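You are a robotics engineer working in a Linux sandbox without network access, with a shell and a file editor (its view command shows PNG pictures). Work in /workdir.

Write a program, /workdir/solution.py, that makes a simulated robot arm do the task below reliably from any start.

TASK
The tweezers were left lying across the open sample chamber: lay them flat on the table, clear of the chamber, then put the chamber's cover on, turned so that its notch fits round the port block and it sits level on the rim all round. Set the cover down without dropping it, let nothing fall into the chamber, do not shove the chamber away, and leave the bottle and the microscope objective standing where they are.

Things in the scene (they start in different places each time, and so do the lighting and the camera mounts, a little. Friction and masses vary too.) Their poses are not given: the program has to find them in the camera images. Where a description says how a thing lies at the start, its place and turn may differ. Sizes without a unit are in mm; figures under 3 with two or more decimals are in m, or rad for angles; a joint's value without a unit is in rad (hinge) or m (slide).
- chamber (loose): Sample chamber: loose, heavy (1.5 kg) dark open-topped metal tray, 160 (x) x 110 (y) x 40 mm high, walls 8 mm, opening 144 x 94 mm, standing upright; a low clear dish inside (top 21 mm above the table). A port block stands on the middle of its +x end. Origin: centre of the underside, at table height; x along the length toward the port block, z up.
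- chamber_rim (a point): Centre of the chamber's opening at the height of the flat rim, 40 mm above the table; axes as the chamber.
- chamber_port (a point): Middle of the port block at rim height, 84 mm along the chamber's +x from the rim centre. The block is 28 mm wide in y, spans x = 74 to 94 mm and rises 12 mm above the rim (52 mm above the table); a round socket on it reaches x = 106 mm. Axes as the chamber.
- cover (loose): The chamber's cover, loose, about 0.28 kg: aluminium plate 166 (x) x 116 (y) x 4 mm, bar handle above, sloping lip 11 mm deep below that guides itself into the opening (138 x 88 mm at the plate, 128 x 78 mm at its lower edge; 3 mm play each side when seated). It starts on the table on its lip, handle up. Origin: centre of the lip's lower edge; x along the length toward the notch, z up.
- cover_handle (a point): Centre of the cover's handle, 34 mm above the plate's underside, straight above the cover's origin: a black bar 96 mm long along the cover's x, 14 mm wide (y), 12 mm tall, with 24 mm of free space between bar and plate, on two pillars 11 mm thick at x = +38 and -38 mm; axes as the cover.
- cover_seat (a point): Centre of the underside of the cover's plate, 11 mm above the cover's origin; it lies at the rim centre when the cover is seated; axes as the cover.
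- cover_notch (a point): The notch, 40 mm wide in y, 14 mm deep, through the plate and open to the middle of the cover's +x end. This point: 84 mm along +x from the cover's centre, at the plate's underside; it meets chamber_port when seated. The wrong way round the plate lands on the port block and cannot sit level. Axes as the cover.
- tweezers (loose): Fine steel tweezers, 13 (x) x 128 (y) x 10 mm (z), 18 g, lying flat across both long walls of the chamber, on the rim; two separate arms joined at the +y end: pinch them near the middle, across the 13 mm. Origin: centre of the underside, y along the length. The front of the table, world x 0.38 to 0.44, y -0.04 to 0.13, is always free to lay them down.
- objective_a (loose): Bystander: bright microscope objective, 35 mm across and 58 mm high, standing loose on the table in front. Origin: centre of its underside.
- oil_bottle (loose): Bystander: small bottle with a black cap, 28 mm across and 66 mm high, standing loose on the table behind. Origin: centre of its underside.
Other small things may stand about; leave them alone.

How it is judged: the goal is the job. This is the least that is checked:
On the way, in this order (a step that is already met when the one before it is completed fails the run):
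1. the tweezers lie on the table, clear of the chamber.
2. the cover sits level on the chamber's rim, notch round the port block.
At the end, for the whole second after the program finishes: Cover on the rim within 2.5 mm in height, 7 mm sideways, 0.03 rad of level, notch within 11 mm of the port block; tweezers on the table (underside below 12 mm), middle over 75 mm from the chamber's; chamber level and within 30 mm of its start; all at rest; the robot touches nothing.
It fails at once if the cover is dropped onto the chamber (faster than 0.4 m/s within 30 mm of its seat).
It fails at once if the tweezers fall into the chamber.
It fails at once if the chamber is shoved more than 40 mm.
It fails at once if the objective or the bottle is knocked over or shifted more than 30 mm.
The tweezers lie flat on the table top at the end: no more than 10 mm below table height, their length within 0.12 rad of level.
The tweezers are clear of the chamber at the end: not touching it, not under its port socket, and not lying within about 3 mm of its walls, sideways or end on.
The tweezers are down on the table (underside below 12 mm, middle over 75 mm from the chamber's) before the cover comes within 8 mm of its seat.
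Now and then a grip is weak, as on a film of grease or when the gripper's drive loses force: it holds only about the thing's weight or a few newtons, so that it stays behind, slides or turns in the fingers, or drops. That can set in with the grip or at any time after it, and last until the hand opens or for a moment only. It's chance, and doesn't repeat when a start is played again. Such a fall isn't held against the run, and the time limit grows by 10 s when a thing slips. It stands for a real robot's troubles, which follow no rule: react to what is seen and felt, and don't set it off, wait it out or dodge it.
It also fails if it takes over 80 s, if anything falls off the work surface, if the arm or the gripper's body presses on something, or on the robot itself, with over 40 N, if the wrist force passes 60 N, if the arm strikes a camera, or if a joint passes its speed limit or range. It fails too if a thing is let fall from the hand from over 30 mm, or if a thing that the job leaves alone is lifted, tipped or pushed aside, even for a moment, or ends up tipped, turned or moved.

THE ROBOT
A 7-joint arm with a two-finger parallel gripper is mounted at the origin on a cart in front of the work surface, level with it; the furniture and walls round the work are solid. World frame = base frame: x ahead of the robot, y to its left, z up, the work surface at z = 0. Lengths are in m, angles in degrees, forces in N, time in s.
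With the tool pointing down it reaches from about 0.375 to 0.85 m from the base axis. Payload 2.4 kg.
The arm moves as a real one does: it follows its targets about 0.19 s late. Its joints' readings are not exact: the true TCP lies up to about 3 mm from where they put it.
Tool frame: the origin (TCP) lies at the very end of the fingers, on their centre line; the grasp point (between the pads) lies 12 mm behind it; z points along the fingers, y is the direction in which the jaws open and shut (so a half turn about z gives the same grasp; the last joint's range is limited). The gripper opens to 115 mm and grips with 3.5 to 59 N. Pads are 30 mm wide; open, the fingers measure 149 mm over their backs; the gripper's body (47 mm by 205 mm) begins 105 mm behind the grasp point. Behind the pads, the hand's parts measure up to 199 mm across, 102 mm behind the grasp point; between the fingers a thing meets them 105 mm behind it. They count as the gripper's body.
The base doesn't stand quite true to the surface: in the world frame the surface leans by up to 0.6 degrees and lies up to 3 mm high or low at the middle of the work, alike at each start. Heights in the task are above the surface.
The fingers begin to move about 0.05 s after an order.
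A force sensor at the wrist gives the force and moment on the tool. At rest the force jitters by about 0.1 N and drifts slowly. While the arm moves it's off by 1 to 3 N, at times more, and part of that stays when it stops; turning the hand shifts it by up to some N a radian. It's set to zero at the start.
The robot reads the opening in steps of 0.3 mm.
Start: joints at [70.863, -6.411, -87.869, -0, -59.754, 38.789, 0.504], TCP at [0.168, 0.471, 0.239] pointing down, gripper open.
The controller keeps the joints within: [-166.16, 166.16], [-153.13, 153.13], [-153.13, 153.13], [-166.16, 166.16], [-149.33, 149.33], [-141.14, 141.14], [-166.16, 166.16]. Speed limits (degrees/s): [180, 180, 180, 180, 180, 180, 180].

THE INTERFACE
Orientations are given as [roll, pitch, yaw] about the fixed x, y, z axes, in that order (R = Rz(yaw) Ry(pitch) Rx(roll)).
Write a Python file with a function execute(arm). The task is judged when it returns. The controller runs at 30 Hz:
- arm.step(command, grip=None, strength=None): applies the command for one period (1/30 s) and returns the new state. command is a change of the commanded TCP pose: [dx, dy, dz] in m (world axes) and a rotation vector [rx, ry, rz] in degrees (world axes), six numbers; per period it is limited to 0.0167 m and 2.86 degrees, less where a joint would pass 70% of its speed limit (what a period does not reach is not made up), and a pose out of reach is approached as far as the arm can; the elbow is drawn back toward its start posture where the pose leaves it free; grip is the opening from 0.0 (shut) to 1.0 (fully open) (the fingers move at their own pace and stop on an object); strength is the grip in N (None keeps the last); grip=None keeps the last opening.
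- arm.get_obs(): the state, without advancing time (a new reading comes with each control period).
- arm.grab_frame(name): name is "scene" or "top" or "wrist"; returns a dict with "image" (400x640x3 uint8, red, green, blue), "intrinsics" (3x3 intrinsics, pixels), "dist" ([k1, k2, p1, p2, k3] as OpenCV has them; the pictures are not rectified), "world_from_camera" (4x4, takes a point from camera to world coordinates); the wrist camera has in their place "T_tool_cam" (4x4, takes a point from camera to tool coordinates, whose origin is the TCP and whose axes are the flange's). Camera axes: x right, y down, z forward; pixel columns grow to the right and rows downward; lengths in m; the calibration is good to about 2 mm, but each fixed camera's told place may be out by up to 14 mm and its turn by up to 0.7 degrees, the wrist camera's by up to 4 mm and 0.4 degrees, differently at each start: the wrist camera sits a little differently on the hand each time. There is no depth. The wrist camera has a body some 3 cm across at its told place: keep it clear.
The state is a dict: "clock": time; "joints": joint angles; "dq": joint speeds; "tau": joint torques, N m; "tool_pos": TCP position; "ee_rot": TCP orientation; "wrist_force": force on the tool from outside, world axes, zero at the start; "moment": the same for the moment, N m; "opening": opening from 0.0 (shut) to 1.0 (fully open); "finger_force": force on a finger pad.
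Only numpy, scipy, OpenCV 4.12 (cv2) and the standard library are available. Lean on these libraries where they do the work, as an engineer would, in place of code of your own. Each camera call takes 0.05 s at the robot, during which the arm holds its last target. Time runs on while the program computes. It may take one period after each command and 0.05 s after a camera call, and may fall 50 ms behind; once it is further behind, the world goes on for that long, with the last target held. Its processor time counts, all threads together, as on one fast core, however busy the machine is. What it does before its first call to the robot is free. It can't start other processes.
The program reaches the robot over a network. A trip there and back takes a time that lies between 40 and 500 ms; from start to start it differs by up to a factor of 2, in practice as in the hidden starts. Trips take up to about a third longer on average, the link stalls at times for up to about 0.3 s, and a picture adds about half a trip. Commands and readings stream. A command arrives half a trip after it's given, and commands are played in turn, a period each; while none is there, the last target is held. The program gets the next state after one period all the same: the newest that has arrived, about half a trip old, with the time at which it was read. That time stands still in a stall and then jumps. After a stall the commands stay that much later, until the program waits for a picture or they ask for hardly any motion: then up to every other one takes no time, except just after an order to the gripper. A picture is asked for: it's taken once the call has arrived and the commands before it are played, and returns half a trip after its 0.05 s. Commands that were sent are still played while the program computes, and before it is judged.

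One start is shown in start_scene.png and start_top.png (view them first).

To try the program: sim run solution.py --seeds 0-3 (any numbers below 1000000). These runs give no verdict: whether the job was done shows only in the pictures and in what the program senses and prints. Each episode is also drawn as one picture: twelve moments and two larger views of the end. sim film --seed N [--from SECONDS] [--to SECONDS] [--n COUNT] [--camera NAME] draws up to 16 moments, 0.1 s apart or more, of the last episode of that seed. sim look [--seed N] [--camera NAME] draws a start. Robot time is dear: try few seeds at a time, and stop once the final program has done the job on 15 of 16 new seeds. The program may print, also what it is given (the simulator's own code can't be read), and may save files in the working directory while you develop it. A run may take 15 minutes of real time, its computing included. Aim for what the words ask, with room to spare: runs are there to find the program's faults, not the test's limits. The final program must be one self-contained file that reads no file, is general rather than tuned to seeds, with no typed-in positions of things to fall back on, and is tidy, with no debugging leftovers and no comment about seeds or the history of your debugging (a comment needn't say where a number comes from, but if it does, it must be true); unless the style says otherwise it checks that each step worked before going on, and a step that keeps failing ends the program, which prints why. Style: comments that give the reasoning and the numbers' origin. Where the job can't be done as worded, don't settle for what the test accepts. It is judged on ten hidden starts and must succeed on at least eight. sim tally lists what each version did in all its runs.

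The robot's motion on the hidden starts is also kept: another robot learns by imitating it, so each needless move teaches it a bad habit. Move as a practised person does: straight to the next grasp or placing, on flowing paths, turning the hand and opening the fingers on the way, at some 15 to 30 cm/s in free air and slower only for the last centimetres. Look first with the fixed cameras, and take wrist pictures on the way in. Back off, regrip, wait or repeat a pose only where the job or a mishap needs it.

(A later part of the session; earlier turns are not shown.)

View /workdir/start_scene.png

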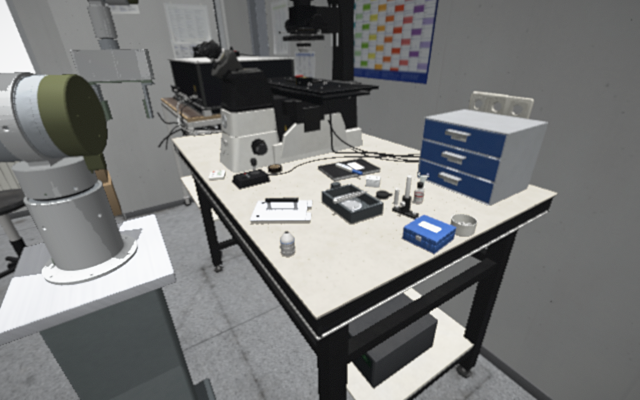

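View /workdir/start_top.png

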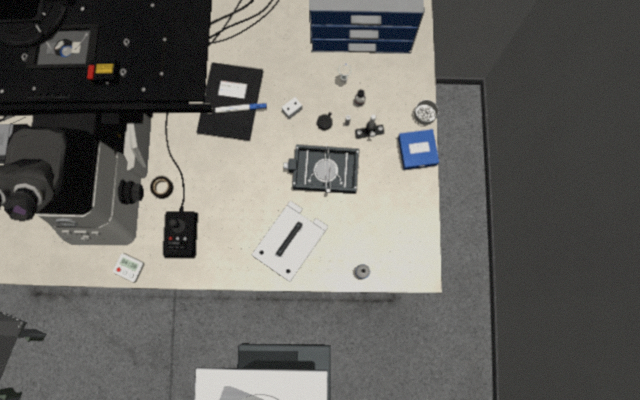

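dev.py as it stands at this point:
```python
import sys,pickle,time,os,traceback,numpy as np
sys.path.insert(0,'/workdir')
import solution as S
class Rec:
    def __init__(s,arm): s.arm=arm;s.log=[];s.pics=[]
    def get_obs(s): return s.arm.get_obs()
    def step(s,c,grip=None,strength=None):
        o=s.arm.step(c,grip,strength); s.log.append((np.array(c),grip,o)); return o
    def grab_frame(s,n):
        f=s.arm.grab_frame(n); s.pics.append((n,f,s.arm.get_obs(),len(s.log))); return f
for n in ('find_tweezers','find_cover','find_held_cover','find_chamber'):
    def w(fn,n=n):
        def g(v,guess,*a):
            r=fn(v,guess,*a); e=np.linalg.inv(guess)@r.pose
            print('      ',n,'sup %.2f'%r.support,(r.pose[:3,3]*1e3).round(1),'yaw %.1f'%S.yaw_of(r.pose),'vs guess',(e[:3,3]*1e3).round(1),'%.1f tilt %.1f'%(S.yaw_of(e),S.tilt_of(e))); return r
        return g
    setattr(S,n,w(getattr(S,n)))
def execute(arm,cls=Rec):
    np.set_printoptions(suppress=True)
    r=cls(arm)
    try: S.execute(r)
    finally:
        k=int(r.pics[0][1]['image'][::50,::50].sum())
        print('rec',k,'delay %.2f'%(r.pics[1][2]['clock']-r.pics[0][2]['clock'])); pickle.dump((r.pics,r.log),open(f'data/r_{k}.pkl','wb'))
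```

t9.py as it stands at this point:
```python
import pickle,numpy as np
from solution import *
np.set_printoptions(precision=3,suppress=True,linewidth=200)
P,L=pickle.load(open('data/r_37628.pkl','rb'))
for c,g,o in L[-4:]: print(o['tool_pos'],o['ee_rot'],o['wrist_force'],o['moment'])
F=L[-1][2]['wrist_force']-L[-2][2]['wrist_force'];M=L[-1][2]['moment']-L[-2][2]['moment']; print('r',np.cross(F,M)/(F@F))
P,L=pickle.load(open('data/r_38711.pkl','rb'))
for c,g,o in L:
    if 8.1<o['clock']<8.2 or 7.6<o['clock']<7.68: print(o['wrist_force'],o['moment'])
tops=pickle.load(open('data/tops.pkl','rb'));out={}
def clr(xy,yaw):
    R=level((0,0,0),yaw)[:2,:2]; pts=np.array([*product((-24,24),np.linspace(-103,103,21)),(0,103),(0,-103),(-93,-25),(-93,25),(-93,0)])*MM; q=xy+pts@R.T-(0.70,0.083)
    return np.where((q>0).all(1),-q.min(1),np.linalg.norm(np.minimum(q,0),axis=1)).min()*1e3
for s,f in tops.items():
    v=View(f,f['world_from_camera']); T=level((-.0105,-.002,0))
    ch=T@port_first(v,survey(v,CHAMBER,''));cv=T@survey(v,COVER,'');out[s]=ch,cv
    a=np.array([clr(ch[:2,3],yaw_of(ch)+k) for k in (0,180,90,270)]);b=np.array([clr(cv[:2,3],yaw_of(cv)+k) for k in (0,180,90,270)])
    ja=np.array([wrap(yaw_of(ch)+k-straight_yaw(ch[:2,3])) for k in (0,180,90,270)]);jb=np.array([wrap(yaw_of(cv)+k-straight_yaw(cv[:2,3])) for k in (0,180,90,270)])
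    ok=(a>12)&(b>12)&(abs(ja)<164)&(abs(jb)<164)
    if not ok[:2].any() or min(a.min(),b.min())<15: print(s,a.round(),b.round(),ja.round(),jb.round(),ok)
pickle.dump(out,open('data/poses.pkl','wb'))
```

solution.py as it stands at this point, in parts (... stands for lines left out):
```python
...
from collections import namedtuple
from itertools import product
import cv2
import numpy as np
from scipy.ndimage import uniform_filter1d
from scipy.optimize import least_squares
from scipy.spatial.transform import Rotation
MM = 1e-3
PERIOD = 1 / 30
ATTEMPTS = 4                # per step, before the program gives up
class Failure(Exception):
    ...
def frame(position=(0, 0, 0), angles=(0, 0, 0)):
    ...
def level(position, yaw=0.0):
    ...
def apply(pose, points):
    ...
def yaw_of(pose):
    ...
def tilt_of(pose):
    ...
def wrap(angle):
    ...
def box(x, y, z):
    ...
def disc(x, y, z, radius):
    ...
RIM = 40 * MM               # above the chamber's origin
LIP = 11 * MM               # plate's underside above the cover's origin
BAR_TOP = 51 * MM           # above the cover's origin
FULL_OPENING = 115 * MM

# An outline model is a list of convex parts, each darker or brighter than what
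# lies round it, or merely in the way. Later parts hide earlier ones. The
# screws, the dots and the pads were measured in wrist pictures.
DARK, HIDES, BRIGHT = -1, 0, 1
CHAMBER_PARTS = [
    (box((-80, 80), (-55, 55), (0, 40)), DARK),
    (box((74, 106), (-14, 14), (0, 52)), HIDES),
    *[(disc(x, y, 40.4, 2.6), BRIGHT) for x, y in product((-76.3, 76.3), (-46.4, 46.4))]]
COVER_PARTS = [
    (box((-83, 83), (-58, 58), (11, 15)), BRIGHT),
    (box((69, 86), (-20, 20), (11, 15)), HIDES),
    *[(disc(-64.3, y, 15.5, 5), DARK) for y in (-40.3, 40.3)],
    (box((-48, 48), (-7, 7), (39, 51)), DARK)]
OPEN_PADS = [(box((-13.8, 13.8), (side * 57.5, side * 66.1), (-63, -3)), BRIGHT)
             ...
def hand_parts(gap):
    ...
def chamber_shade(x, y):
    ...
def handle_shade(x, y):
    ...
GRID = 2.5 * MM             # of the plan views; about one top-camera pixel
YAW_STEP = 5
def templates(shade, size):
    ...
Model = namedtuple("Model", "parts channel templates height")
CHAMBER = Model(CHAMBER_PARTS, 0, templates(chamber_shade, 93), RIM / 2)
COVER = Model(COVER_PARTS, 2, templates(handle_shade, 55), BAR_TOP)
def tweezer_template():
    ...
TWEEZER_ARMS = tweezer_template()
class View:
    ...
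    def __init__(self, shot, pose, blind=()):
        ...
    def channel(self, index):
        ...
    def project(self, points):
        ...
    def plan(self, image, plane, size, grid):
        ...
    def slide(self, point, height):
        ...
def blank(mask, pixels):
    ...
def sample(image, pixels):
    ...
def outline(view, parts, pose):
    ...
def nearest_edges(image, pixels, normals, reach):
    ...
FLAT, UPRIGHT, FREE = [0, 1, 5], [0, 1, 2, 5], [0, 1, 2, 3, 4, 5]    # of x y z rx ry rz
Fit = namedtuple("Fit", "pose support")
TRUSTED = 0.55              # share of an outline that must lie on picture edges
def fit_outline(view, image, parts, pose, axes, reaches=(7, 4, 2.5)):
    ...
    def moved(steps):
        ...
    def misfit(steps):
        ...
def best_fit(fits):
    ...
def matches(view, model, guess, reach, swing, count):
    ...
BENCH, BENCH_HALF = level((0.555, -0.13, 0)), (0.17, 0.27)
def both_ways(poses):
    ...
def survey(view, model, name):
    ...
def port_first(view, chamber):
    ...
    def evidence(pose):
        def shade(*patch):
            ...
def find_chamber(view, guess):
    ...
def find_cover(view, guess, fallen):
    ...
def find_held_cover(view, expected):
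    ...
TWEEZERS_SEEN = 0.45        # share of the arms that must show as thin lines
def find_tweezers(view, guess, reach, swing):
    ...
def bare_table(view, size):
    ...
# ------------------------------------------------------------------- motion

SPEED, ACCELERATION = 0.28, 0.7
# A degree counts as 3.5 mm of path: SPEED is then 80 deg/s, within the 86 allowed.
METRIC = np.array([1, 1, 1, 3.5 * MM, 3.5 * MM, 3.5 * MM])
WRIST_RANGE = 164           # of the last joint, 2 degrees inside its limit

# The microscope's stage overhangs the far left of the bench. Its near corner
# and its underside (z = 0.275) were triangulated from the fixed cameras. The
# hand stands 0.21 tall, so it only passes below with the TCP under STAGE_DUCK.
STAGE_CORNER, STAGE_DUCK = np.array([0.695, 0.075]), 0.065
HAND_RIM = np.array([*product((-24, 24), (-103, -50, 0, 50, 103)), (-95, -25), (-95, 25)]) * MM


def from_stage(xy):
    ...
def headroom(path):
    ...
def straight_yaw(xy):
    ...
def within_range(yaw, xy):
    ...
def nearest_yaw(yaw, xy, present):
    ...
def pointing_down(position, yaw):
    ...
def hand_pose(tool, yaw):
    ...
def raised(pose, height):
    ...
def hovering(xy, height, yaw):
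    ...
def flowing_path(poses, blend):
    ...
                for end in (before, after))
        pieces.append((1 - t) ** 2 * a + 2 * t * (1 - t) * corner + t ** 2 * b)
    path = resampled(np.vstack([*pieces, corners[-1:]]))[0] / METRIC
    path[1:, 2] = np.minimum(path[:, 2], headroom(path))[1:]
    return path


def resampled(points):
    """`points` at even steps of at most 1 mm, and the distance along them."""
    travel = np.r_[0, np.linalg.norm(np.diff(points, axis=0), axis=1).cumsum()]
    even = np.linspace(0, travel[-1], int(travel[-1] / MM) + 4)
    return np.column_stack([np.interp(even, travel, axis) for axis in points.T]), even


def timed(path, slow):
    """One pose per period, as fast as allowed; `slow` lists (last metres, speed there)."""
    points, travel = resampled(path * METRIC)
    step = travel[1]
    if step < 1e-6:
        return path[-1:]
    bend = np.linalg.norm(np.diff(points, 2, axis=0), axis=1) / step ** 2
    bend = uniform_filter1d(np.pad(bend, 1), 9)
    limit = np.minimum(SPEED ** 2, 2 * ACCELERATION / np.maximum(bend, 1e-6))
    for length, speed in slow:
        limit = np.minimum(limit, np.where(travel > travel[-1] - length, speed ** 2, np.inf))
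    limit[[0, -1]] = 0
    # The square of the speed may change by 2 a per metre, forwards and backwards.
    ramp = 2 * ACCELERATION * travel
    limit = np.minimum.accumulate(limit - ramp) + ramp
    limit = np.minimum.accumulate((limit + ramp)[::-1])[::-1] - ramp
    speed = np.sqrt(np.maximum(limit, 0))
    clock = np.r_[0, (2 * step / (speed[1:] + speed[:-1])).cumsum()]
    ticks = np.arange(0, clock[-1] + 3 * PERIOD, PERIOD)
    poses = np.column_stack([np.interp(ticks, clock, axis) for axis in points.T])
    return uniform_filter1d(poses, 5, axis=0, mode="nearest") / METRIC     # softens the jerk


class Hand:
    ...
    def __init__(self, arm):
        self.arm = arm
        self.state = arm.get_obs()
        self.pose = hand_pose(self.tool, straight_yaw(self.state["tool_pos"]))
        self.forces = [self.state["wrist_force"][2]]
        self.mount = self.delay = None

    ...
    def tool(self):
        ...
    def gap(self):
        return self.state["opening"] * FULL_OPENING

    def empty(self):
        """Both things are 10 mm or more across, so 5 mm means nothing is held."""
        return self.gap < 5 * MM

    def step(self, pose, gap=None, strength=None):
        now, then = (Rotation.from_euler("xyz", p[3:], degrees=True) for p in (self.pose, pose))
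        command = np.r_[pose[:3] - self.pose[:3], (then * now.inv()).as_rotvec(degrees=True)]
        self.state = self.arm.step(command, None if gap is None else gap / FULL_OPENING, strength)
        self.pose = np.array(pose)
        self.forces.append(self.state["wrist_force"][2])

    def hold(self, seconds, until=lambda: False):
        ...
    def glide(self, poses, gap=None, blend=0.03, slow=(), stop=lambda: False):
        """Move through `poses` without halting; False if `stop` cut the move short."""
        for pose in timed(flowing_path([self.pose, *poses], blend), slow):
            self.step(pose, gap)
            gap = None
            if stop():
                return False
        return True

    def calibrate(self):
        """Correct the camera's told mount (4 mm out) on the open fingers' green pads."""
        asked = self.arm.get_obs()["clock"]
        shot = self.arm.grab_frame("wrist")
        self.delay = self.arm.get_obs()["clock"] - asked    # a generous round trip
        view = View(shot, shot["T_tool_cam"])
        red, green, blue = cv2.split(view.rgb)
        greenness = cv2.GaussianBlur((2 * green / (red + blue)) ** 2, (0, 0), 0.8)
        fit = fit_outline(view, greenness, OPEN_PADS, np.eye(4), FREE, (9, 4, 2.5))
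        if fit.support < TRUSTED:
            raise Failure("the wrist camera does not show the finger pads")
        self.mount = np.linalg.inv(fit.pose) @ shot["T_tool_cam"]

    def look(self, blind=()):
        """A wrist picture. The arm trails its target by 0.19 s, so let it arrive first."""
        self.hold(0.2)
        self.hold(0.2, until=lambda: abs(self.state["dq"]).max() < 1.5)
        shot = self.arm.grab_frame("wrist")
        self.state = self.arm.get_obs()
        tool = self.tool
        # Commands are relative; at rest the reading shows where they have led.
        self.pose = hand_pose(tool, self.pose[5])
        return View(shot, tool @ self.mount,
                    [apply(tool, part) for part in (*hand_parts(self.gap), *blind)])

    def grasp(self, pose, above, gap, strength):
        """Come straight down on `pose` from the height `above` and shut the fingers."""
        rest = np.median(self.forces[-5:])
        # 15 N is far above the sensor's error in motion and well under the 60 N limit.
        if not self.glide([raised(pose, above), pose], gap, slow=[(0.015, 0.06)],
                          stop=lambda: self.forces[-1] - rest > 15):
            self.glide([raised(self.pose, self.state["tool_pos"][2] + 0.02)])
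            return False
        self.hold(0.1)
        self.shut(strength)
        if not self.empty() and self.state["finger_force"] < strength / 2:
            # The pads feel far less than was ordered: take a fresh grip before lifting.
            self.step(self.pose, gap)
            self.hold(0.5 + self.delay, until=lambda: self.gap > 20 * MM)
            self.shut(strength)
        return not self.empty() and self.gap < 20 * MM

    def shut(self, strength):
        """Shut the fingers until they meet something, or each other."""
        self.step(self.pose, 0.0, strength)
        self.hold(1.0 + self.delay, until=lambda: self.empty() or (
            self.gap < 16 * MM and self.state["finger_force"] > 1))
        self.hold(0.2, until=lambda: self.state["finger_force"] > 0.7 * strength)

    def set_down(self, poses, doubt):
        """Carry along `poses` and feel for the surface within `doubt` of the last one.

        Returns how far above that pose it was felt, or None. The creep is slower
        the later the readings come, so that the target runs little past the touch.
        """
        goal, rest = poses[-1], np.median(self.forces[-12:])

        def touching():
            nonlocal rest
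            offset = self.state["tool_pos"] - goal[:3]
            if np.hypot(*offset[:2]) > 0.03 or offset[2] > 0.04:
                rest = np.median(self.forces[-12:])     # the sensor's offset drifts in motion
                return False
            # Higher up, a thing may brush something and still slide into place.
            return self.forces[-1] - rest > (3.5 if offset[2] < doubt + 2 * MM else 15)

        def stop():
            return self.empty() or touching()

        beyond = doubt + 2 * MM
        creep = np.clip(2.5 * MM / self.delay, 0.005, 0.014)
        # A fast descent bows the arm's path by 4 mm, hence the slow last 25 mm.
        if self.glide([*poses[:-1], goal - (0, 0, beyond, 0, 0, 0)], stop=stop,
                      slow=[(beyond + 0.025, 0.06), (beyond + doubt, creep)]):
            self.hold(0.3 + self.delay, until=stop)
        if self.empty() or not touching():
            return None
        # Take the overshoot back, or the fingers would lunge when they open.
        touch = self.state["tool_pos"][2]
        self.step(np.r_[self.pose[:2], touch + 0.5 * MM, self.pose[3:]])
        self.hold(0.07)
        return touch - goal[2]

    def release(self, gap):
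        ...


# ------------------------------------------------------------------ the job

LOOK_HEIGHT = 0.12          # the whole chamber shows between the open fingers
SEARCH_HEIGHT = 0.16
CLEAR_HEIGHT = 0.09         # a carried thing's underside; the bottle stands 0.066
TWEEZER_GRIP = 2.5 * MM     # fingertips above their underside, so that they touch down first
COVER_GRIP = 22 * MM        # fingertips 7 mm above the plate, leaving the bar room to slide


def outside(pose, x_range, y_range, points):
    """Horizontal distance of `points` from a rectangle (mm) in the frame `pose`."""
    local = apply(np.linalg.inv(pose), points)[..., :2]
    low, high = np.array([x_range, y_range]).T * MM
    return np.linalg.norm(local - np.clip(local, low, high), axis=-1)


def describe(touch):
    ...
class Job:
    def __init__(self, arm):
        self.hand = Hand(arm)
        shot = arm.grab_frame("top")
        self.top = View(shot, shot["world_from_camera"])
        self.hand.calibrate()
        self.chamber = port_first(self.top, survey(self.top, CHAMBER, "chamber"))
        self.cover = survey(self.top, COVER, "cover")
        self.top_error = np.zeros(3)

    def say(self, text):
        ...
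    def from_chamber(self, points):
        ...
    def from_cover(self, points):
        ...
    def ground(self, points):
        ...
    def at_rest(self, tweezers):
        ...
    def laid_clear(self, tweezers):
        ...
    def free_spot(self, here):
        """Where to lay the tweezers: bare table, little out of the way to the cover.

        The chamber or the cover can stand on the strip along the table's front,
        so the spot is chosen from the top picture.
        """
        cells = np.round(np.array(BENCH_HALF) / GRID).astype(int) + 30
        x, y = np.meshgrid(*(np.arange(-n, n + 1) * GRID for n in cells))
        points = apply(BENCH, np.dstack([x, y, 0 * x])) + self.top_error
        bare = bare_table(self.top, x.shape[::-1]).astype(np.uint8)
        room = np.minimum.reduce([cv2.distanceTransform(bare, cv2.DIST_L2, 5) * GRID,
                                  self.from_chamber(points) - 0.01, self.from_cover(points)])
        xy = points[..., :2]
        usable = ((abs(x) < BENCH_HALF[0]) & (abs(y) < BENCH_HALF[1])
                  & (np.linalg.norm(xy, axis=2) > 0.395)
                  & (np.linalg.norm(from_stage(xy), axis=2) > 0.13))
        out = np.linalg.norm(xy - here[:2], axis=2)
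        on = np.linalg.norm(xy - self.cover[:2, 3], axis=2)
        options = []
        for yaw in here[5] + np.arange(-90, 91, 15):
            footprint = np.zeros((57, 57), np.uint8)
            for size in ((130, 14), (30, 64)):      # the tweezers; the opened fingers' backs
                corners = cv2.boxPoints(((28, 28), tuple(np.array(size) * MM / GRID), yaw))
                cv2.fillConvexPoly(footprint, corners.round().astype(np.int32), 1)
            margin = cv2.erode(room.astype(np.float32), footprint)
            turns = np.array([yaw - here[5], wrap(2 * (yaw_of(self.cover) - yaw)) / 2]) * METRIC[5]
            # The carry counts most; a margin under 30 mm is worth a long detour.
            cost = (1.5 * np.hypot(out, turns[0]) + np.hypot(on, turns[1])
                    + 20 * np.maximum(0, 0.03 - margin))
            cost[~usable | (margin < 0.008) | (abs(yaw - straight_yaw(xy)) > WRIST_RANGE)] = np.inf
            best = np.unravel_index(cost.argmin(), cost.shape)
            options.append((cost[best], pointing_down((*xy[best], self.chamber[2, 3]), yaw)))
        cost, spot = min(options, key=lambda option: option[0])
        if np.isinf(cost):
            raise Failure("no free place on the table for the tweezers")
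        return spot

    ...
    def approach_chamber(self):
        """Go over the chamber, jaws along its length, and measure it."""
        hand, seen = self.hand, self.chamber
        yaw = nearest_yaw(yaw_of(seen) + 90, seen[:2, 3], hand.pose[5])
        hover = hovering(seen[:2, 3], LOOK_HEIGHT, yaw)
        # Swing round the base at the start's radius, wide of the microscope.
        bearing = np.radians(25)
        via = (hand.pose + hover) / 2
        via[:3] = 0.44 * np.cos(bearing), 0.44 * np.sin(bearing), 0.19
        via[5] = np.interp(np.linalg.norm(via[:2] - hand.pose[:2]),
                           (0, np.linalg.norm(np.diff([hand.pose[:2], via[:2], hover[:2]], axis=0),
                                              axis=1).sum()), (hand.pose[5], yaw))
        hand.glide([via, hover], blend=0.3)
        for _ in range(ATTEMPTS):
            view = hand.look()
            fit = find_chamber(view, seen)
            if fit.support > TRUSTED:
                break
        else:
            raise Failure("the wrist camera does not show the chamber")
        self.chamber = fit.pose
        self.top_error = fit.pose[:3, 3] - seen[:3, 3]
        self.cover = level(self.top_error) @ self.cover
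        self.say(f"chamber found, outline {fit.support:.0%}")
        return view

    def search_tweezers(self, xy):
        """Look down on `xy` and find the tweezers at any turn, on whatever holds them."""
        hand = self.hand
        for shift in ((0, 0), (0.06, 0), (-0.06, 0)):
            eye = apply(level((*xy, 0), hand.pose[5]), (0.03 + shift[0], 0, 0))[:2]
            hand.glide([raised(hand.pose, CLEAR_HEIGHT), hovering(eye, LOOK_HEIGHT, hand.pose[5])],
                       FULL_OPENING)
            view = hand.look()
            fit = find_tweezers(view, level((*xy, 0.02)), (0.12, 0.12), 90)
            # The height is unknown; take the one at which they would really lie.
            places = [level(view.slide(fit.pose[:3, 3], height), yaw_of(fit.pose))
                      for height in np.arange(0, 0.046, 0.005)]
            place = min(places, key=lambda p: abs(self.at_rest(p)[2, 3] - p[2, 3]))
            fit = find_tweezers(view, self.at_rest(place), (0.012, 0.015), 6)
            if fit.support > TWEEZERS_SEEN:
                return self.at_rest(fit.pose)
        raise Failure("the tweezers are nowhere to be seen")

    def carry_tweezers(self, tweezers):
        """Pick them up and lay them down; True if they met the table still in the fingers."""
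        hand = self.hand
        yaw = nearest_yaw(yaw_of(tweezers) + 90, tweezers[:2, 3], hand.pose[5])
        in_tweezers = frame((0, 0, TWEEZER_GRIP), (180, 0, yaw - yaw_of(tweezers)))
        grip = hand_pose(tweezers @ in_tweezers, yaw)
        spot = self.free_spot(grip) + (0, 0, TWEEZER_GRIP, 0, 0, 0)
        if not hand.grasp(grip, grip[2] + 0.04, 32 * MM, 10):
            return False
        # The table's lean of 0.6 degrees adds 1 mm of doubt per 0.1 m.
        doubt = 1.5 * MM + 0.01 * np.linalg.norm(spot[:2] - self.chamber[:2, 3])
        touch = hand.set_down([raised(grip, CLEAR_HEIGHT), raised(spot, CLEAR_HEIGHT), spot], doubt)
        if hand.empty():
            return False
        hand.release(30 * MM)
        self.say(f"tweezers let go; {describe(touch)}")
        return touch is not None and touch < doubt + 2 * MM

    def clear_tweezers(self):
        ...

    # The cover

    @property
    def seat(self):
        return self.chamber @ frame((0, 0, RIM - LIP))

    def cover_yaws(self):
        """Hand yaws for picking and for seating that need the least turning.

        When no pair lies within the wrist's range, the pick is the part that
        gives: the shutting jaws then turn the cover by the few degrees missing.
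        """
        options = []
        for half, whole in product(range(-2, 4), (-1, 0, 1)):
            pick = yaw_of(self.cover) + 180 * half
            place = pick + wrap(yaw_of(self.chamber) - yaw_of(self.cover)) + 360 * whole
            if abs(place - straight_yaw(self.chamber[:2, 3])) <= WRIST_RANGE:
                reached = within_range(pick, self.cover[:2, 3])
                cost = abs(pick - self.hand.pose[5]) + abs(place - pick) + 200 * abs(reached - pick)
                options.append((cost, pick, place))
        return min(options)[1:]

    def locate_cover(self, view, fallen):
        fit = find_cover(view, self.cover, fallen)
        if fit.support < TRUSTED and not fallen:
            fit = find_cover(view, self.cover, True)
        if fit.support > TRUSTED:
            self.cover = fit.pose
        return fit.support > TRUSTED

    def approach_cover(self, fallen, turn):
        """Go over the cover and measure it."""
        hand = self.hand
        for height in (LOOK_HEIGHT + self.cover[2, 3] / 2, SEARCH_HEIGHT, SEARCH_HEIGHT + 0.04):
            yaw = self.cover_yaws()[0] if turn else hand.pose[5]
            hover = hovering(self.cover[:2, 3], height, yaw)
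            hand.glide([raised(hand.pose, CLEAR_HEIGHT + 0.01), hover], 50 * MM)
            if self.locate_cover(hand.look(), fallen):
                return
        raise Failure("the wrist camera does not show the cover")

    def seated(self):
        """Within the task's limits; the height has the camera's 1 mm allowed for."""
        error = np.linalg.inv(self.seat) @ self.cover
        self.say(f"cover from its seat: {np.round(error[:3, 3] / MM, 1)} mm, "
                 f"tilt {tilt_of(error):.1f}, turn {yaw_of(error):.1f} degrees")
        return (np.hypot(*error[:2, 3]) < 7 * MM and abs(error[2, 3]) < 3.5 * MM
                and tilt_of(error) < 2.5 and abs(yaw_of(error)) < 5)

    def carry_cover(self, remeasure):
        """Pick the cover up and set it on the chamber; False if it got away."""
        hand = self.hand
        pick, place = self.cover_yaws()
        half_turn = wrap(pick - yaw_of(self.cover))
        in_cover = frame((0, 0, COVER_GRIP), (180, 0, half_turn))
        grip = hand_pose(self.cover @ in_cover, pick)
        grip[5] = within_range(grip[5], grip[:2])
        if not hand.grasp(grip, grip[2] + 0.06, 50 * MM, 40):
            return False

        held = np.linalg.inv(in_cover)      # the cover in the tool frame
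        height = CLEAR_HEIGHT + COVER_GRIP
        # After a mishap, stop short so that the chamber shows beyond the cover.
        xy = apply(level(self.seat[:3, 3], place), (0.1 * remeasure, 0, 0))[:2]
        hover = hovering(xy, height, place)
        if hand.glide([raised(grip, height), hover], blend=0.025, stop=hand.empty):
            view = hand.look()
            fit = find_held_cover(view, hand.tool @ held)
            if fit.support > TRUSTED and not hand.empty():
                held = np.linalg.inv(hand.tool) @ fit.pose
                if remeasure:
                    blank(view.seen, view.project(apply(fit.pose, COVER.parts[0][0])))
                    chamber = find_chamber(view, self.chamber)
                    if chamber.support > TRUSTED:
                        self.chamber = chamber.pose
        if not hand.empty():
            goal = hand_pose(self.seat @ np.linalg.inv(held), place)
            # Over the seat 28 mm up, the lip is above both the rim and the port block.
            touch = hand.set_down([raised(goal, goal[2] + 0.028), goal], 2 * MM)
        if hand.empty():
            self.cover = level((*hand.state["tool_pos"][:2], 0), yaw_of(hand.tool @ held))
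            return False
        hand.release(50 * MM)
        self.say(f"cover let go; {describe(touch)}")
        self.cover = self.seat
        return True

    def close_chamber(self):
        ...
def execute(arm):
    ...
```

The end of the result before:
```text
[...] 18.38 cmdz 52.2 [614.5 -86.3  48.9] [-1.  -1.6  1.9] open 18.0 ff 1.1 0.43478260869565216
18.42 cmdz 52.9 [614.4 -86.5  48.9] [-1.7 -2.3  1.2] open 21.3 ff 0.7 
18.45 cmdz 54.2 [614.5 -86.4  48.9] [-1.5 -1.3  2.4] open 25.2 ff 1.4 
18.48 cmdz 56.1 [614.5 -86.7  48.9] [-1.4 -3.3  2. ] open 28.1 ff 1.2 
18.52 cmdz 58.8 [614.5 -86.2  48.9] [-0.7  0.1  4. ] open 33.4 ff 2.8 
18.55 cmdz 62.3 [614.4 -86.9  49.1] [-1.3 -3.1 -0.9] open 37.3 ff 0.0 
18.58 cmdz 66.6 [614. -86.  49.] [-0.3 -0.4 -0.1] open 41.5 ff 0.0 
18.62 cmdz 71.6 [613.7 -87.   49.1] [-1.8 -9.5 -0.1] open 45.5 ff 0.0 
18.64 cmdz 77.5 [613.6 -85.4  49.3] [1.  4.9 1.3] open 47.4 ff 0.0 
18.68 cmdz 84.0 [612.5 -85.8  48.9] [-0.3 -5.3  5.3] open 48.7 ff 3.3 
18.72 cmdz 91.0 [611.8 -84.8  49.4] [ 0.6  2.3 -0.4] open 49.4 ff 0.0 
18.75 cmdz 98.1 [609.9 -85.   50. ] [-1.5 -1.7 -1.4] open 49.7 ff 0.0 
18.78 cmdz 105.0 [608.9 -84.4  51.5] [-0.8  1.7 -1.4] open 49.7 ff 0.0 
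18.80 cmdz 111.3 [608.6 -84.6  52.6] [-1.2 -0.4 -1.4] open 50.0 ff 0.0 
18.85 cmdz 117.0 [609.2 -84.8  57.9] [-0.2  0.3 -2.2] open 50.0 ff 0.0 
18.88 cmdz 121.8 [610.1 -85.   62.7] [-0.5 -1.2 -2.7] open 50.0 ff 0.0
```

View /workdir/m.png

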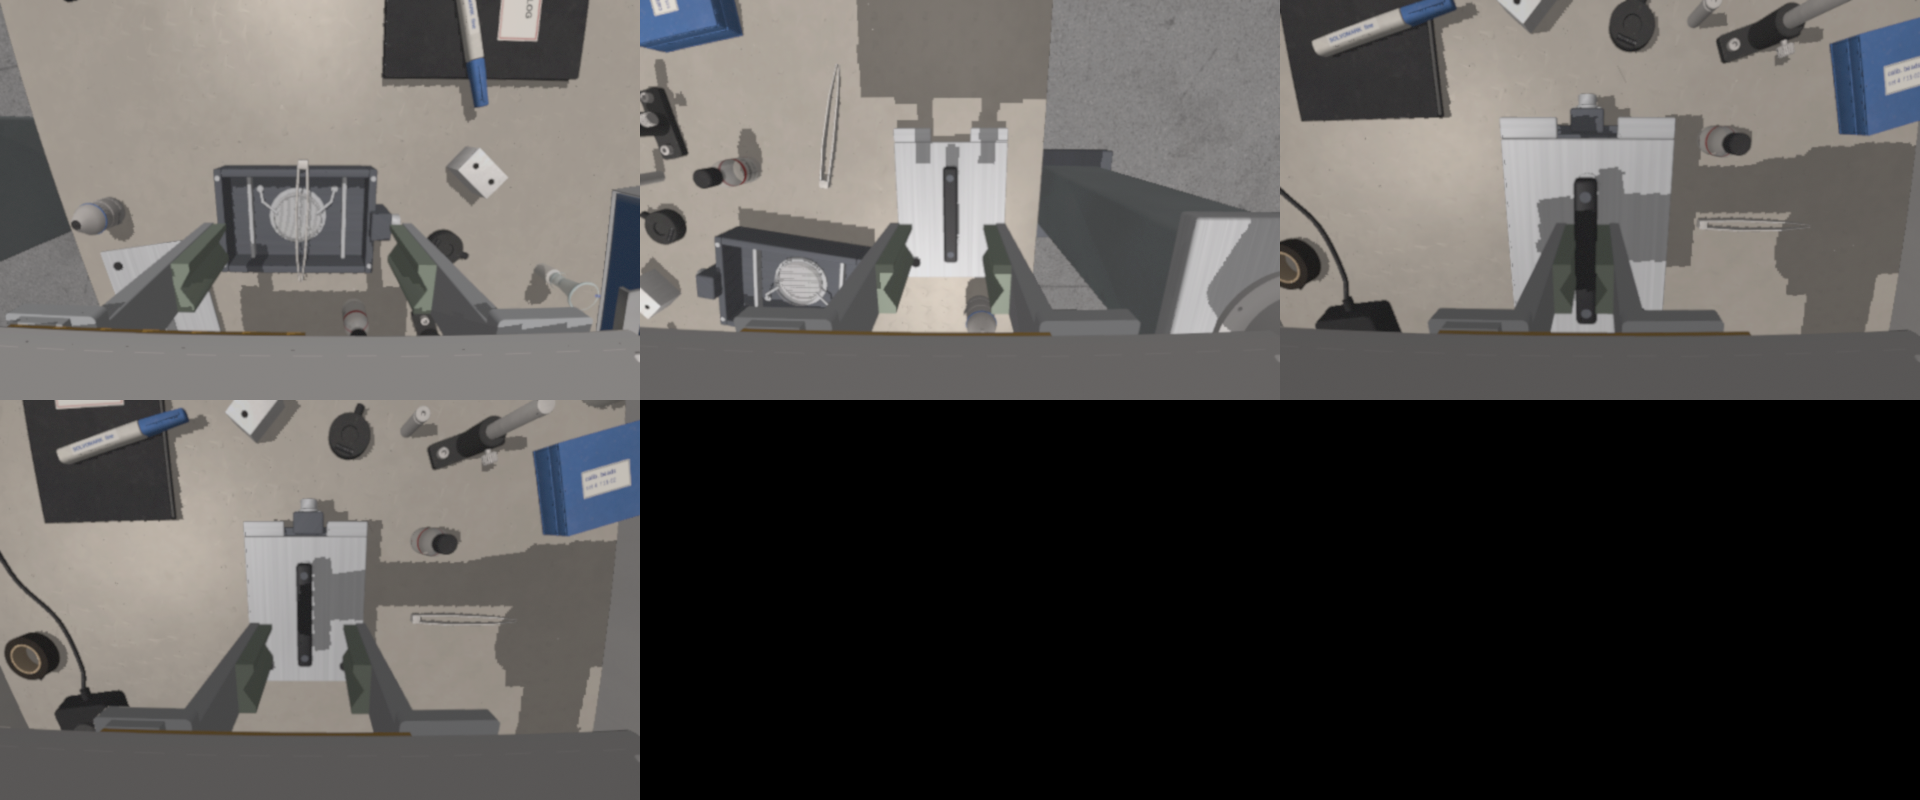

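```bash
cd /workdir; python3 - <<'E'
s=open('solution.py').read()
def rep(a,b):
    global s
    assert s.count(a)==1,a
    s=s.replace(a,b)
def between(a,b,new):
    global s
    i=s.index(a);j=s.index(b,i); s=s[:i]+new+s[j:]
rep("(-63, -3)","(-65, -5)")
rep("# screws, the dots and the pads were measured in wrist pictures.","# screws, the dots and the pads were measured in wrist pictures, and the pads'\n# distance from the fingertips by touch.")
between("# The microscope's stage overhangs","def resampled(",'''START = (0.168, 0.471, 0.239)   # the first target; the first readings sag 9 mm below it

# The microscope's stage overhangs the bench beyond and left of this corner, at
# the height of the gripper's body. Measured with the fixed cameras and by touch.
STAGE_CORNER = np.array([0.690, 0.085])
STAGE_MARGIN = 10 * MM      # twice what the arm strays from its path
# The hand's outline at that height, tool frame: the body, and the camera beside it.
HAND_SHELL = np.array([*product((-24, 24), np.linspace(-103, 103, 27), (-160, -210)),
                       *product((-16, -8, 0, 8, 16), (-103, 103), (-160, -210)),
                       *product(range(-95, -24, 10), range(-27, 10, 9), (-193,))]) * MM


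def axes_of(poses):
    return Rotation.from_euler("xyz", poses[..., 3:], degrees=True).as_matrix()


def from_stage(xy):
    """Horizontal distance of points from the stage; negative beneath it."""
    beyond = xy - STAGE_CORNER
    return np.linalg.norm(np.minimum(beyond, 0), axis=-1) - np.maximum(beyond.min(-1), 0)


def stage_gap(poses):
    shell = HAND_SHELL @ np.swapaxes(axes_of(poses), -1, -2)
    return from_stage(poses[..., None, :2] + shell[..., :2]).min(-1)


def off_stage(poses, margin):
    """`poses` drawn back toward the robot's right wherever the hand is within `margin`."""
    poses = np.array(poses, ndmin=2)
    near = from_stage(poses[:, :2]) < 0.2
    for _ in range(4 if near.any() else 0):
        poses[near, :2] -= np.outer(np.maximum(0, margin - stage_gap(poses[near])), (1.0, 0.7))
    return poses


def straight_yaw(xy):
    """The yaw of the hand, pointing down at `xy`, with its last joint at zero."""
    return np.degrees(np.arctan2(xy[..., 1], xy[..., 0])) + 180


def overturn(pose):
    """Degrees by which `pose` exceeds the last joint's range. The wrist is 0.37 up the hand."""
    turn = pose[5] - straight_yaw(pose[:3] - 0.37 * axes_of(pose)[:, 2])
    return turn - np.clip(turn, -WRIST_RANGE, WRIST_RANGE)


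def within_range(pose):
    return np.r_[pose[:5], pose[5] - overturn(pose)]


def pointing_down(position, yaw):
    return np.r_[position, 180, 0, yaw]


def hand_pose(tool):
    """The matrix `tool` as a hand pose, its yaw unwrapped as the last joint runs."""
    roll, pitch, yaw = Rotation.from_matrix(tool[:3, :3]).as_euler("xyz", degrees=True)
    straight = straight_yaw(tool[:3, 3])
    return np.r_[tool[:3, 3], roll % 360, pitch, straight + wrap(yaw - straight)]


def raised(pose, height):
    return np.r_[pose[:2], max(height, pose[2]), pose[3:]]


def hovering(pose, height, margin=STAGE_MARGIN):
    """A place over `pose` to look from, outside the 0.375 that the arm cannot reach."""
    xy = pose[:2] * max(1.0, 0.39 / np.hypot(*pose[:2]))
    return within_range(off_stage(np.r_[xy, height, pose[3:]], margin)[0])


def flowing_path(poses, blend):
    """Dense path along `poses`, each corner cut by an arc that starts `blend` before it."""
    corners = np.array(poses) * METRIC
    corners = corners[np.r_[True, np.linalg.norm(np.diff(corners, axis=0), axis=1) > 1e-5]]
    t, pieces = np.linspace(0, 1, 20)[:, None], [corners[:1]]
    for before, corner, after in zip(corners, corners[1:], corners[2:]):
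        a, b = (corner + (end - corner) * min(0.5, blend / np.linalg.norm(end - corner))
                for end in (before, after))
        pieces.append((1 - t) ** 2 * a + 2 * t * (1 - t) * corner + t ** 2 * b)
    path = resampled(np.vstack([*pieces, corners[-1:]]))[0] / METRIC
    return off_stage(path, min(2 * STAGE_MARGIN, *stage_gap(path[[0, -1]])))


''')
rep('''def timed(path, slow):
    """One pose per period, as fast as allowed; `slow` lists (last metres, speed there)."""''',
'''def timed(path, slow):
    """One pose per period, as fast as allowed; `slow` lists (from, to, speed).

    Negative distances count back from the path's end.
    """''')
rep('''    for length, speed in slow:
        limit = np.minimum(limit, np.where(travel > travel[-1] - length, speed ** 2, np.inf))
''','''    for start, end, speed in slow:
        along = travel - travel[-1] if start < 0 else travel
        limit = np.minimum(limit, np.where((along >= start) & (along <= end), speed ** 2, np.inf))
''')
rep("slow=[(0.015, 0.06)],","slow=[(-0.015, 0, 0.06)],")
rep("slow=[(beyond + 0.025, 0.06), (beyond + doubt, creep)]):","slow=[*slow, (-beyond - 0.025, 0, 0.06), (-beyond - doubt, 0, creep)]):")
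rep("def set_down(self, poses, doubt):","def set_down(self, poses, doubt, slow=()):")
rep("touch + 0.5 * MM","touch + 1.5 * MM")
rep('''        self.pose = hand_pose(self.tool, straight_yaw(self.state["tool_pos"]))''','''        self.pose = pointing_down(START, hand_pose(self.tool)[5])''')
rep('''        # Commands are relative; at rest the reading shows where they have led.
        self.pose = hand_pose(tool, self.pose[5])
''','''        # Commands are relative and may have been cut short; the reading then knows better.
        if np.linalg.norm((hand_pose(tool) - self.pose) * METRIC) > 6 * MM and self.still():
            self.pose = hand_pose(tool)
''')
rep('''until=lambda: abs(self.state["dq"]).max() < 1.5)''','until=self.still)')
rep('''    def step(self, pose, gap''','''    def still(self):
        return abs(self.state["dq"]).max() < 1.5

    def step(self, pose, gap''')
between("        for pose in timed(flowing_path","    def calibrate",'''        for pose in timed(flowing_path([self.pose, *poses], blend), slow):
            # The fingers only spread once they are above everything on the table.
            if gap is not None and (gap < self.gap or self.state["tool_pos"][2] > 0.07):
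                self.step(pose, gap)
                gap = None
            else:
                self.step(pose)
            if stop():
                return False
        if gap is not None:
            self.step(self.pose, gap)
        return True

''')
between("TWEEZER_GRIP =","def outside(",'''LIFT_OFF = [(0, 0.012, 0.04)]   # a brisk start would drag the thing 5 mm sideways

# A hold is the tool's pose in the thing's frame, with a cost in degrees of
# turning. The plain hold is free; the others shift the hand along the thing or
# lean it, to keep the gripper's body from the microscope's stage.
Hold = namedtuple("Hold", "pose cost")
TWEEZER_GRIP = 2.5 * MM     # fingertips above their underside, so that they touch down first
TWEEZER_HOLDS = [
    Hold(frame((0, shift * MM, 5 * MM), (0, lean, 0)) @ frame(angles=(180, 0, turn))
         @ frame((0, 0, 5 * MM - TWEEZER_GRIP)), 3 * abs(shift) + 15 * abs(lean))
    for shift, lean, turn in product((0, -12, 12), (0, -5, 5, -10, 10, -15, 15), (90, -90))]
# Fingertips 21 mm below the bar's centre: 9 mm off the plate, with room for the bar to slide.
COVER_HOLDS = [
    Hold(frame((side * shift * MM, 0, 45 * MM), (0, side * lean, 0)) @ frame(angles=(180, 0, turn))
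         @ frame((0, 0, 21 * MM)), 3 * shift + 15 * lean)
    for (shift, lean), side, turn in product(
        ((0, 0), (10, 0), (18, 0), (18, 6), (18, 12), (18, 18), (18, 24)), (1, -1), (0, 180))]


def choose_hold(holds, present_yaw, pick, *later):
    """The hold that needs the least turning to `pick` and on to the `later` poses.

    Where the wrist's range allows none, the pick is the part that gives: the
    shutting jaws then turn the thing by the few degrees that are missing.
    """
    best, least = None, np.inf
    for hold in sorted(holds, key=lambda hold: hold.cost):
        if hold.cost > least:
            break
        poses = np.array([hand_pose(thing @ hold.pose) for thing in (pick, *later)])
        excess = abs(np.array([overturn(pose) for pose in poses]))
        gaps = stage_gap(poses)
        cost = (hold.cost + abs(np.diff(np.r_[present_yaw, poses[:, 5]])).sum()
                + 100 * excess[0] + 100 * np.maximum(0, STAGE_MARGIN - gaps).sum() / MM)
        if cost < least and gaps.min() > 0 and not excess[1:].any():
            best, least = hold.pose, cost
    if best is None:
        raise Failure("no grip keeps the hand clear of the microscope's stage")
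    return best


''')
rep("(np.linalg.norm(from_stage(xy), axis=2) > 0.13))","(from_stage(xy) > 0.13))")
between('''        yaw = nearest_yaw(yaw_of(seen)''',"        # Swing round the base",'''        # The tweezers lie about across its middle, and the top camera may be 30 mm out.
        tweezers = level(seen[:3, 3] - (0.01, 0.01, 0), yaw_of(seen))
        grip = hand_pose(seen @ choose_hold(TWEEZER_HOLDS, hand.pose[5], tweezers))
        hover = hovering(pointing_down(grip[:3], grip[5]), LOOK_HEIGHT, STAGE_MARGIN + 0.03)
''')
between("        bearing = np.radians(25)","        hand.glide([via",'''        via = (hand.pose + hover) / 2
        via[:3] = 0.40, 0.185, 0.19
        legs = np.linalg.norm([via[:2] - hand.pose[:2], hover[:2] - via[:2]], axis=1)
        via[5] = np.average((hover[5], hand.pose[5]), weights=legs)     # turn evenly all the way
''')
between("        for shift in ((0, 0), (0.06","            view = hand.look()\n            fit = find_tweezers(view, level",'''        # If they do not show, they may lie hidden behind the fingers: look from either side.
        for shift in (0.03, 0.10, -0.05):
            eye = pointing_down(apply(level((*xy, 0), hand.pose[5]), (shift, 0, 0)), hand.pose[5])
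            hand.glide([raised(hand.pose, CLEAR_HEIGHT), hovering(eye, LOOK_HEIGHT)], FULL_OPENING)
''')
between("        yaw = nearest_yaw(yaw_of(tweezers)","        spot = self.free_spot",'''        hold = choose_hold(TWEEZER_HOLDS, hand.pose[5], tweezers)
        grip = within_range(hand_pose(tweezers @ hold))
''')
rep("        touch = hand.set_down([raised(grip, CLEAR_HEIGHT), raised(spot, CLEAR_HEIGHT), spot], doubt)","        touch = hand.set_down([raised(grip, CLEAR_HEIGHT), raised(spot, CLEAR_HEIGHT), spot],\n                              doubt, LIFT_OFF)")
between("    def cover_yaws(","    def locate_cover",'''    def cover_hold(self):
        return choose_hold(COVER_HOLDS, self.hand.pose[5], self.cover, self.seat)

''')
between("            yaw = self.cover_yaws()[0]","            hand.glide([raised(hand.pose, CLEAR_HEIGHT + 0.01)",'''            if turn:    # the top camera, once corrected, leaves 8 mm of doubt
                hover = hovering(hand_pose(self.cover @ self.cover_hold()), height,
                                 STAGE_MARGIN + 8 * MM)
            else:
                hover = hovering(np.r_[self.cover[:3, 3], hand.pose[3:]], height)
''')
between("        pick, place = self.cover_yaws()","            view = hand.look()\n            fit = find_held",'''        hold = self.cover_hold()
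        grip = within_range(hand_pose(self.cover @ hold))
        if not hand.grasp(grip, grip[2] + 0.06, 50 * MM, 40):
            return False

        held = np.linalg.inv(hold)      # the cover in the tool frame
        height = CLEAR_HEIGHT + hold[2, 3]
        # After a mishap, stop to one side, so that the chamber shows beyond the cover.
        aside = frame((0.1 if remeasure else 0.0, 0, 0))
        hover = hovering(hand_pose(self.seat @ hold @ aside), height)
        if hand.glide([raised(grip, height), hover], blend=0.025, slow=LIFT_OFF, stop=hand.empty):
''')
rep("hand_pose(self.seat @ np.linalg.inv(held), place)","hand_pose(self.seat @ np.linalg.inv(held))")
between('        """Within the task\'s limits;','        error = np','''        """Level and at the seat's height, which it can only be with its lip in the opening.

        On the port block or on its lip it would stand 11 mm high at one end or
        more, that is 5 mm at its middle and 4 degrees off level.
        """
''')
rep("np.hypot(*error[:2, 3]) < 7 * MM and abs(error[2, 3]) < 3.5 * MM","np.hypot(*error[:2, 3]) < 10 * MM and abs(error[2, 3]) < 2.5 * MM")
open('solution.py','w').write(s)
E
cat > t10.py <<'E'
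import pickle,time,numpy as np
from solution import *
np.set_printoptions(precision=1,suppress=True,linewidth=200)
for s,(ch,cv) in pickle.load(open('data/poses.pkl','rb')).items():
    t=time.time();tw=ch@frame((0,0,RIM)); h=choose_hold(TWEEZER_HOLDS,250,tw);g=hand_pose(tw@h); seat=ch@frame((0,0,.029))
    c=choose_hold(COVER_HOLDS,g[5],cv,seat);a,b=hand_pose(cv@c),hand_pose(seat@c);t=time.time()-t
    if tilt_of(h)>1 or abs(h[1,3])>1e-3 or tilt_of(c)>1 or abs(c[0,3])>1e-3 or overturn(a) or min(map(stage_gap,(g,a,b)))<.03:
        t1=time.time();p=timed(flowing_path([a,raised(a,.114),hovering(b,.114)],.025),LIFT_OFF);t1=time.time()-t1
        print(s,'tw',h[1,3].round(3),round(tilt_of(h)),'cv',c[0,3].round(3),round(tilt_of(c)),np.array([stage_gap(x) for x in (g,a,b)])*1e3,round(overturn(a)),'yaws',np.array([g[5],a[5],b[5]]),'path',round(stage_gap(p).min()*1e3),len(p),round(t,3),round(t1,3))
E
python3 t10.py; sim run dev.py --seeds 22,21,9
```

```text
3 tw -0.0 0 cv 0.018 0 [270.1  12.8 328.6] 0 yaws [148.6 218.   58.6] path 12 106 0.006 0.032
7 tw -0.0 0 cv -0.01 0 [225.8  13.9 244.4] 0 yaws [313.7 204.4 223.7] path 14 61 0.005 0.015
9 tw -0.0 0 cv -0.01 0 [150.3  10.6 229.6] 0 yaws [180.  94.  90.] path 11 57 0.004 0.017
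16 tw -0.0 0 cv 0.0 0 [301.4  18.6 313.9] 0 yaws [312.9 144.6 222.9] path 19 76 0.005 0.015
17 tw -0.0 0 cv 0.0 0 [ 21.  287.   25.2] 0 yaws [309.9 229.9 219.9] path 25 71 0.004 0.01
21 tw -0.0 10 cv -0.018 0 [ 14.6 341.8  10.6] 0 yaws [297.3 134.6 207.3] path 11 85 0.008 0.013
22 tw -0.0 0 cv 0.009 24 [230.7  21.  164.5] 0 yaws [157.5 121.1 247.5] path 19 92 0.008 0.025
27 tw -0.0 0 cv 0.0 0 [215.   29.7 247.7] 0 yaws [291.1 180.1  21.1] path 30 98 0.005 0.026
39 tw -0.0 0 cv 0.0 0 [191.3  29.5 202.4] 1 yaws [324.8 344.5 234.8] path 26 80 0.005 0.021
44 tw -0.0 0 cv -0.01 0 [ 21.  412.8  16.2] 0 yaws [169.  105.6  79. ] path 16 82 0.004 0.008
63 tw -0.0 0 cv 0.0 0 [282.5  23.4 347.9] 0 yaws [160.8 172.   70.8] path 23 85 0.004 0.023
66 tw -0.0 0 cv 0.0 0 [182.4  26.2 247.1] 0 yaws [166.3 160.1  76.3] path 19 78 0.005 0.025
67 tw -0.0 0 cv 0.01 0 [260.9  16.7 294. ] 0 yaws [293.7 192.7  23.7] path 17 105 0.006 0.028
seed 22: ran (21.12 s, 0.57 s of it while the program computed)
  peaks (forces smoothed over 0.04 s; joint_speed as a share of its limit): {'wrist_N': 21.29, 'joint_speed': 0.35}
  printed:
           find_chamber sup 1.00 [ 473.  -169.2    1.9] yaw 68.7 vs guess [ 3.5 -0.1  1.9] 0.4 tilt 0.0
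      4.4 s  chamber found, outline 100%
           find_tweezers sup 0.71 [ 470.9 -166.2   41.9] yaw 68.7 vs guess [2. 3. 0.] -0.0 tilt 0.0
      8.9 s  tweezers let go; the touch came +2.6 mm from the expected height
      8.9 s  the tweezers lie on the table, clear of the chamber
           find_cover sup 0.89 [626.1  55.9   4.4] yaw -58.3 vs guess [-0.7 -2.6  2.5] 0.2 tilt 0.0
           find_held_cover sup 0.57 [ 472.4 -170.3   91.6] yaw 68.7 vs guess [-1.8  0.5  1.4] 0.2 tilt 0.0
     18.4 s  cover let go; the touch came +1.7 mm from the expected height
           find_cover sup 0.81 [ 474.1 -170.6   31.4] yaw 68.5 vs guess [-0.9 -1.6  0.4] -0.2 tilt 0.0
     19.7 s  cover from its seat: [-0.9 -1.6  0.4] mm, tilt 0.0, turn -0.2 degrees
     19.7 s  the cover sits on the rim, its notch round the port block
    rec 37628 delay 0.17
seed 21: ran (21.57 s, 0.51 s of it while the program computed)
  peaks (forces smoothed over 0.04 s; joint_speed as a share of its limit): {'wrist_N': 16.9, 'joint_speed': 0.35}
  printed:
           find_chamber sup 0.96 [598.4  90.2   3.5] yaw 28.8 vs guess [-23.4  -8.7   3.5] 0.1 tilt 0.0
      3.8 s  chamber found, outline 96%
           find_tweezers sup 0.83 [605.6  92.8  43.5] yaw 42.8 vs guess [ 7.5 -1.2  0. ] 14.0 tilt 0.0
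      8.4 s  tweezers let go; the touch came +0.1 mm from the expected height
      8.4 s  the tweezers lie on the table, clear of the chamber
           find_cover sup 0.96 [ 494.2 -326.2   -0.4] yaw -44.1 vs guess [-4.8  6.8 -3.9] 0.3 tilt 0.0
           find_held_cover sup 0.72 [597.8  89.8  91.2] yaw 28.7 vs guess [-0.2  0.5  1.5] -0.0 tilt 0.0
     19.0 s  cover let go; the touch came +0.9 mm from the expected height
           find_cover sup 0.95 [600.3  90.5  33.6] yaw 28.9 vs guess [ 1.8 -0.7  1.1] 0.1 tilt 0.0
     20.2 s  cover from its seat: [ 1.8 -0.7  1.1] mm, tilt 0.0, turn 0.1 degrees
     20.2 s  the cover sits on the rim, its notch round the port block
    rec 36350 delay 0.18
seed 9: ran (20.12 s, 0.56 s of it while the program computed)
  peaks (forces smoothed over 0.04 s; joint_speed as a share of its limit): {'wrist_N': 18.6, 'joint_speed': 0.35}
  printed:
           find_chamber sup 1.00 [ 612.3 -158.5    3.1] yaw 90.7 vs guess [-6.8 17.9  3.1] 0.3 tilt 0.0
      4.6 s  chamber found, outline 100%
           find_tweezers sup 0.80 [ 612.6 -161.6   43.1] yaw 76.7 vs guess [-3.2 -0.2  0. ] -14.0 tilt 0.0
      9.3 s  tweezers let go; the touch came +0.8 mm from the expected height
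      9.3 s  the tweezers lie on the table, clear of the chamber
           find_cover sup 0.95 [594.   54.3   2.4] yaw 94.8 vs guess [ 0.8 -0.2 -0.6] 0.5 tilt 0.0
           find_held_cover sup 0.69 [ 612.3 -170.    85.3] yaw 90.9 vs guess [-12.3   0.2  -4.4] 0.2 tilt 14.6
     17.5 s  cover let go; the touch came +2.3 mm from the expected height
           find_cover sup 0.94 [ 613.7 -159.4   32.4] yaw 90.8 vs guess [-1.  -1.4  0.3] 0.1 tilt 0.0
     18.7 s  cover from its seat: [-1.  -1.4  0.3] mm, tilt 0.0, turn 0.1 degrees
     18.7 s  the cover sits on the rim, its notch round the port block
    rec 37979 delay 0.19
seed 9 drawn, picture: /workdir/pics/film_16_9.png
seed 21 drawn, picture: /workdir/pics/film_16_21.png
seed 22 drawn, picture: /workdir/pics/film_16_22.png
3 run
```

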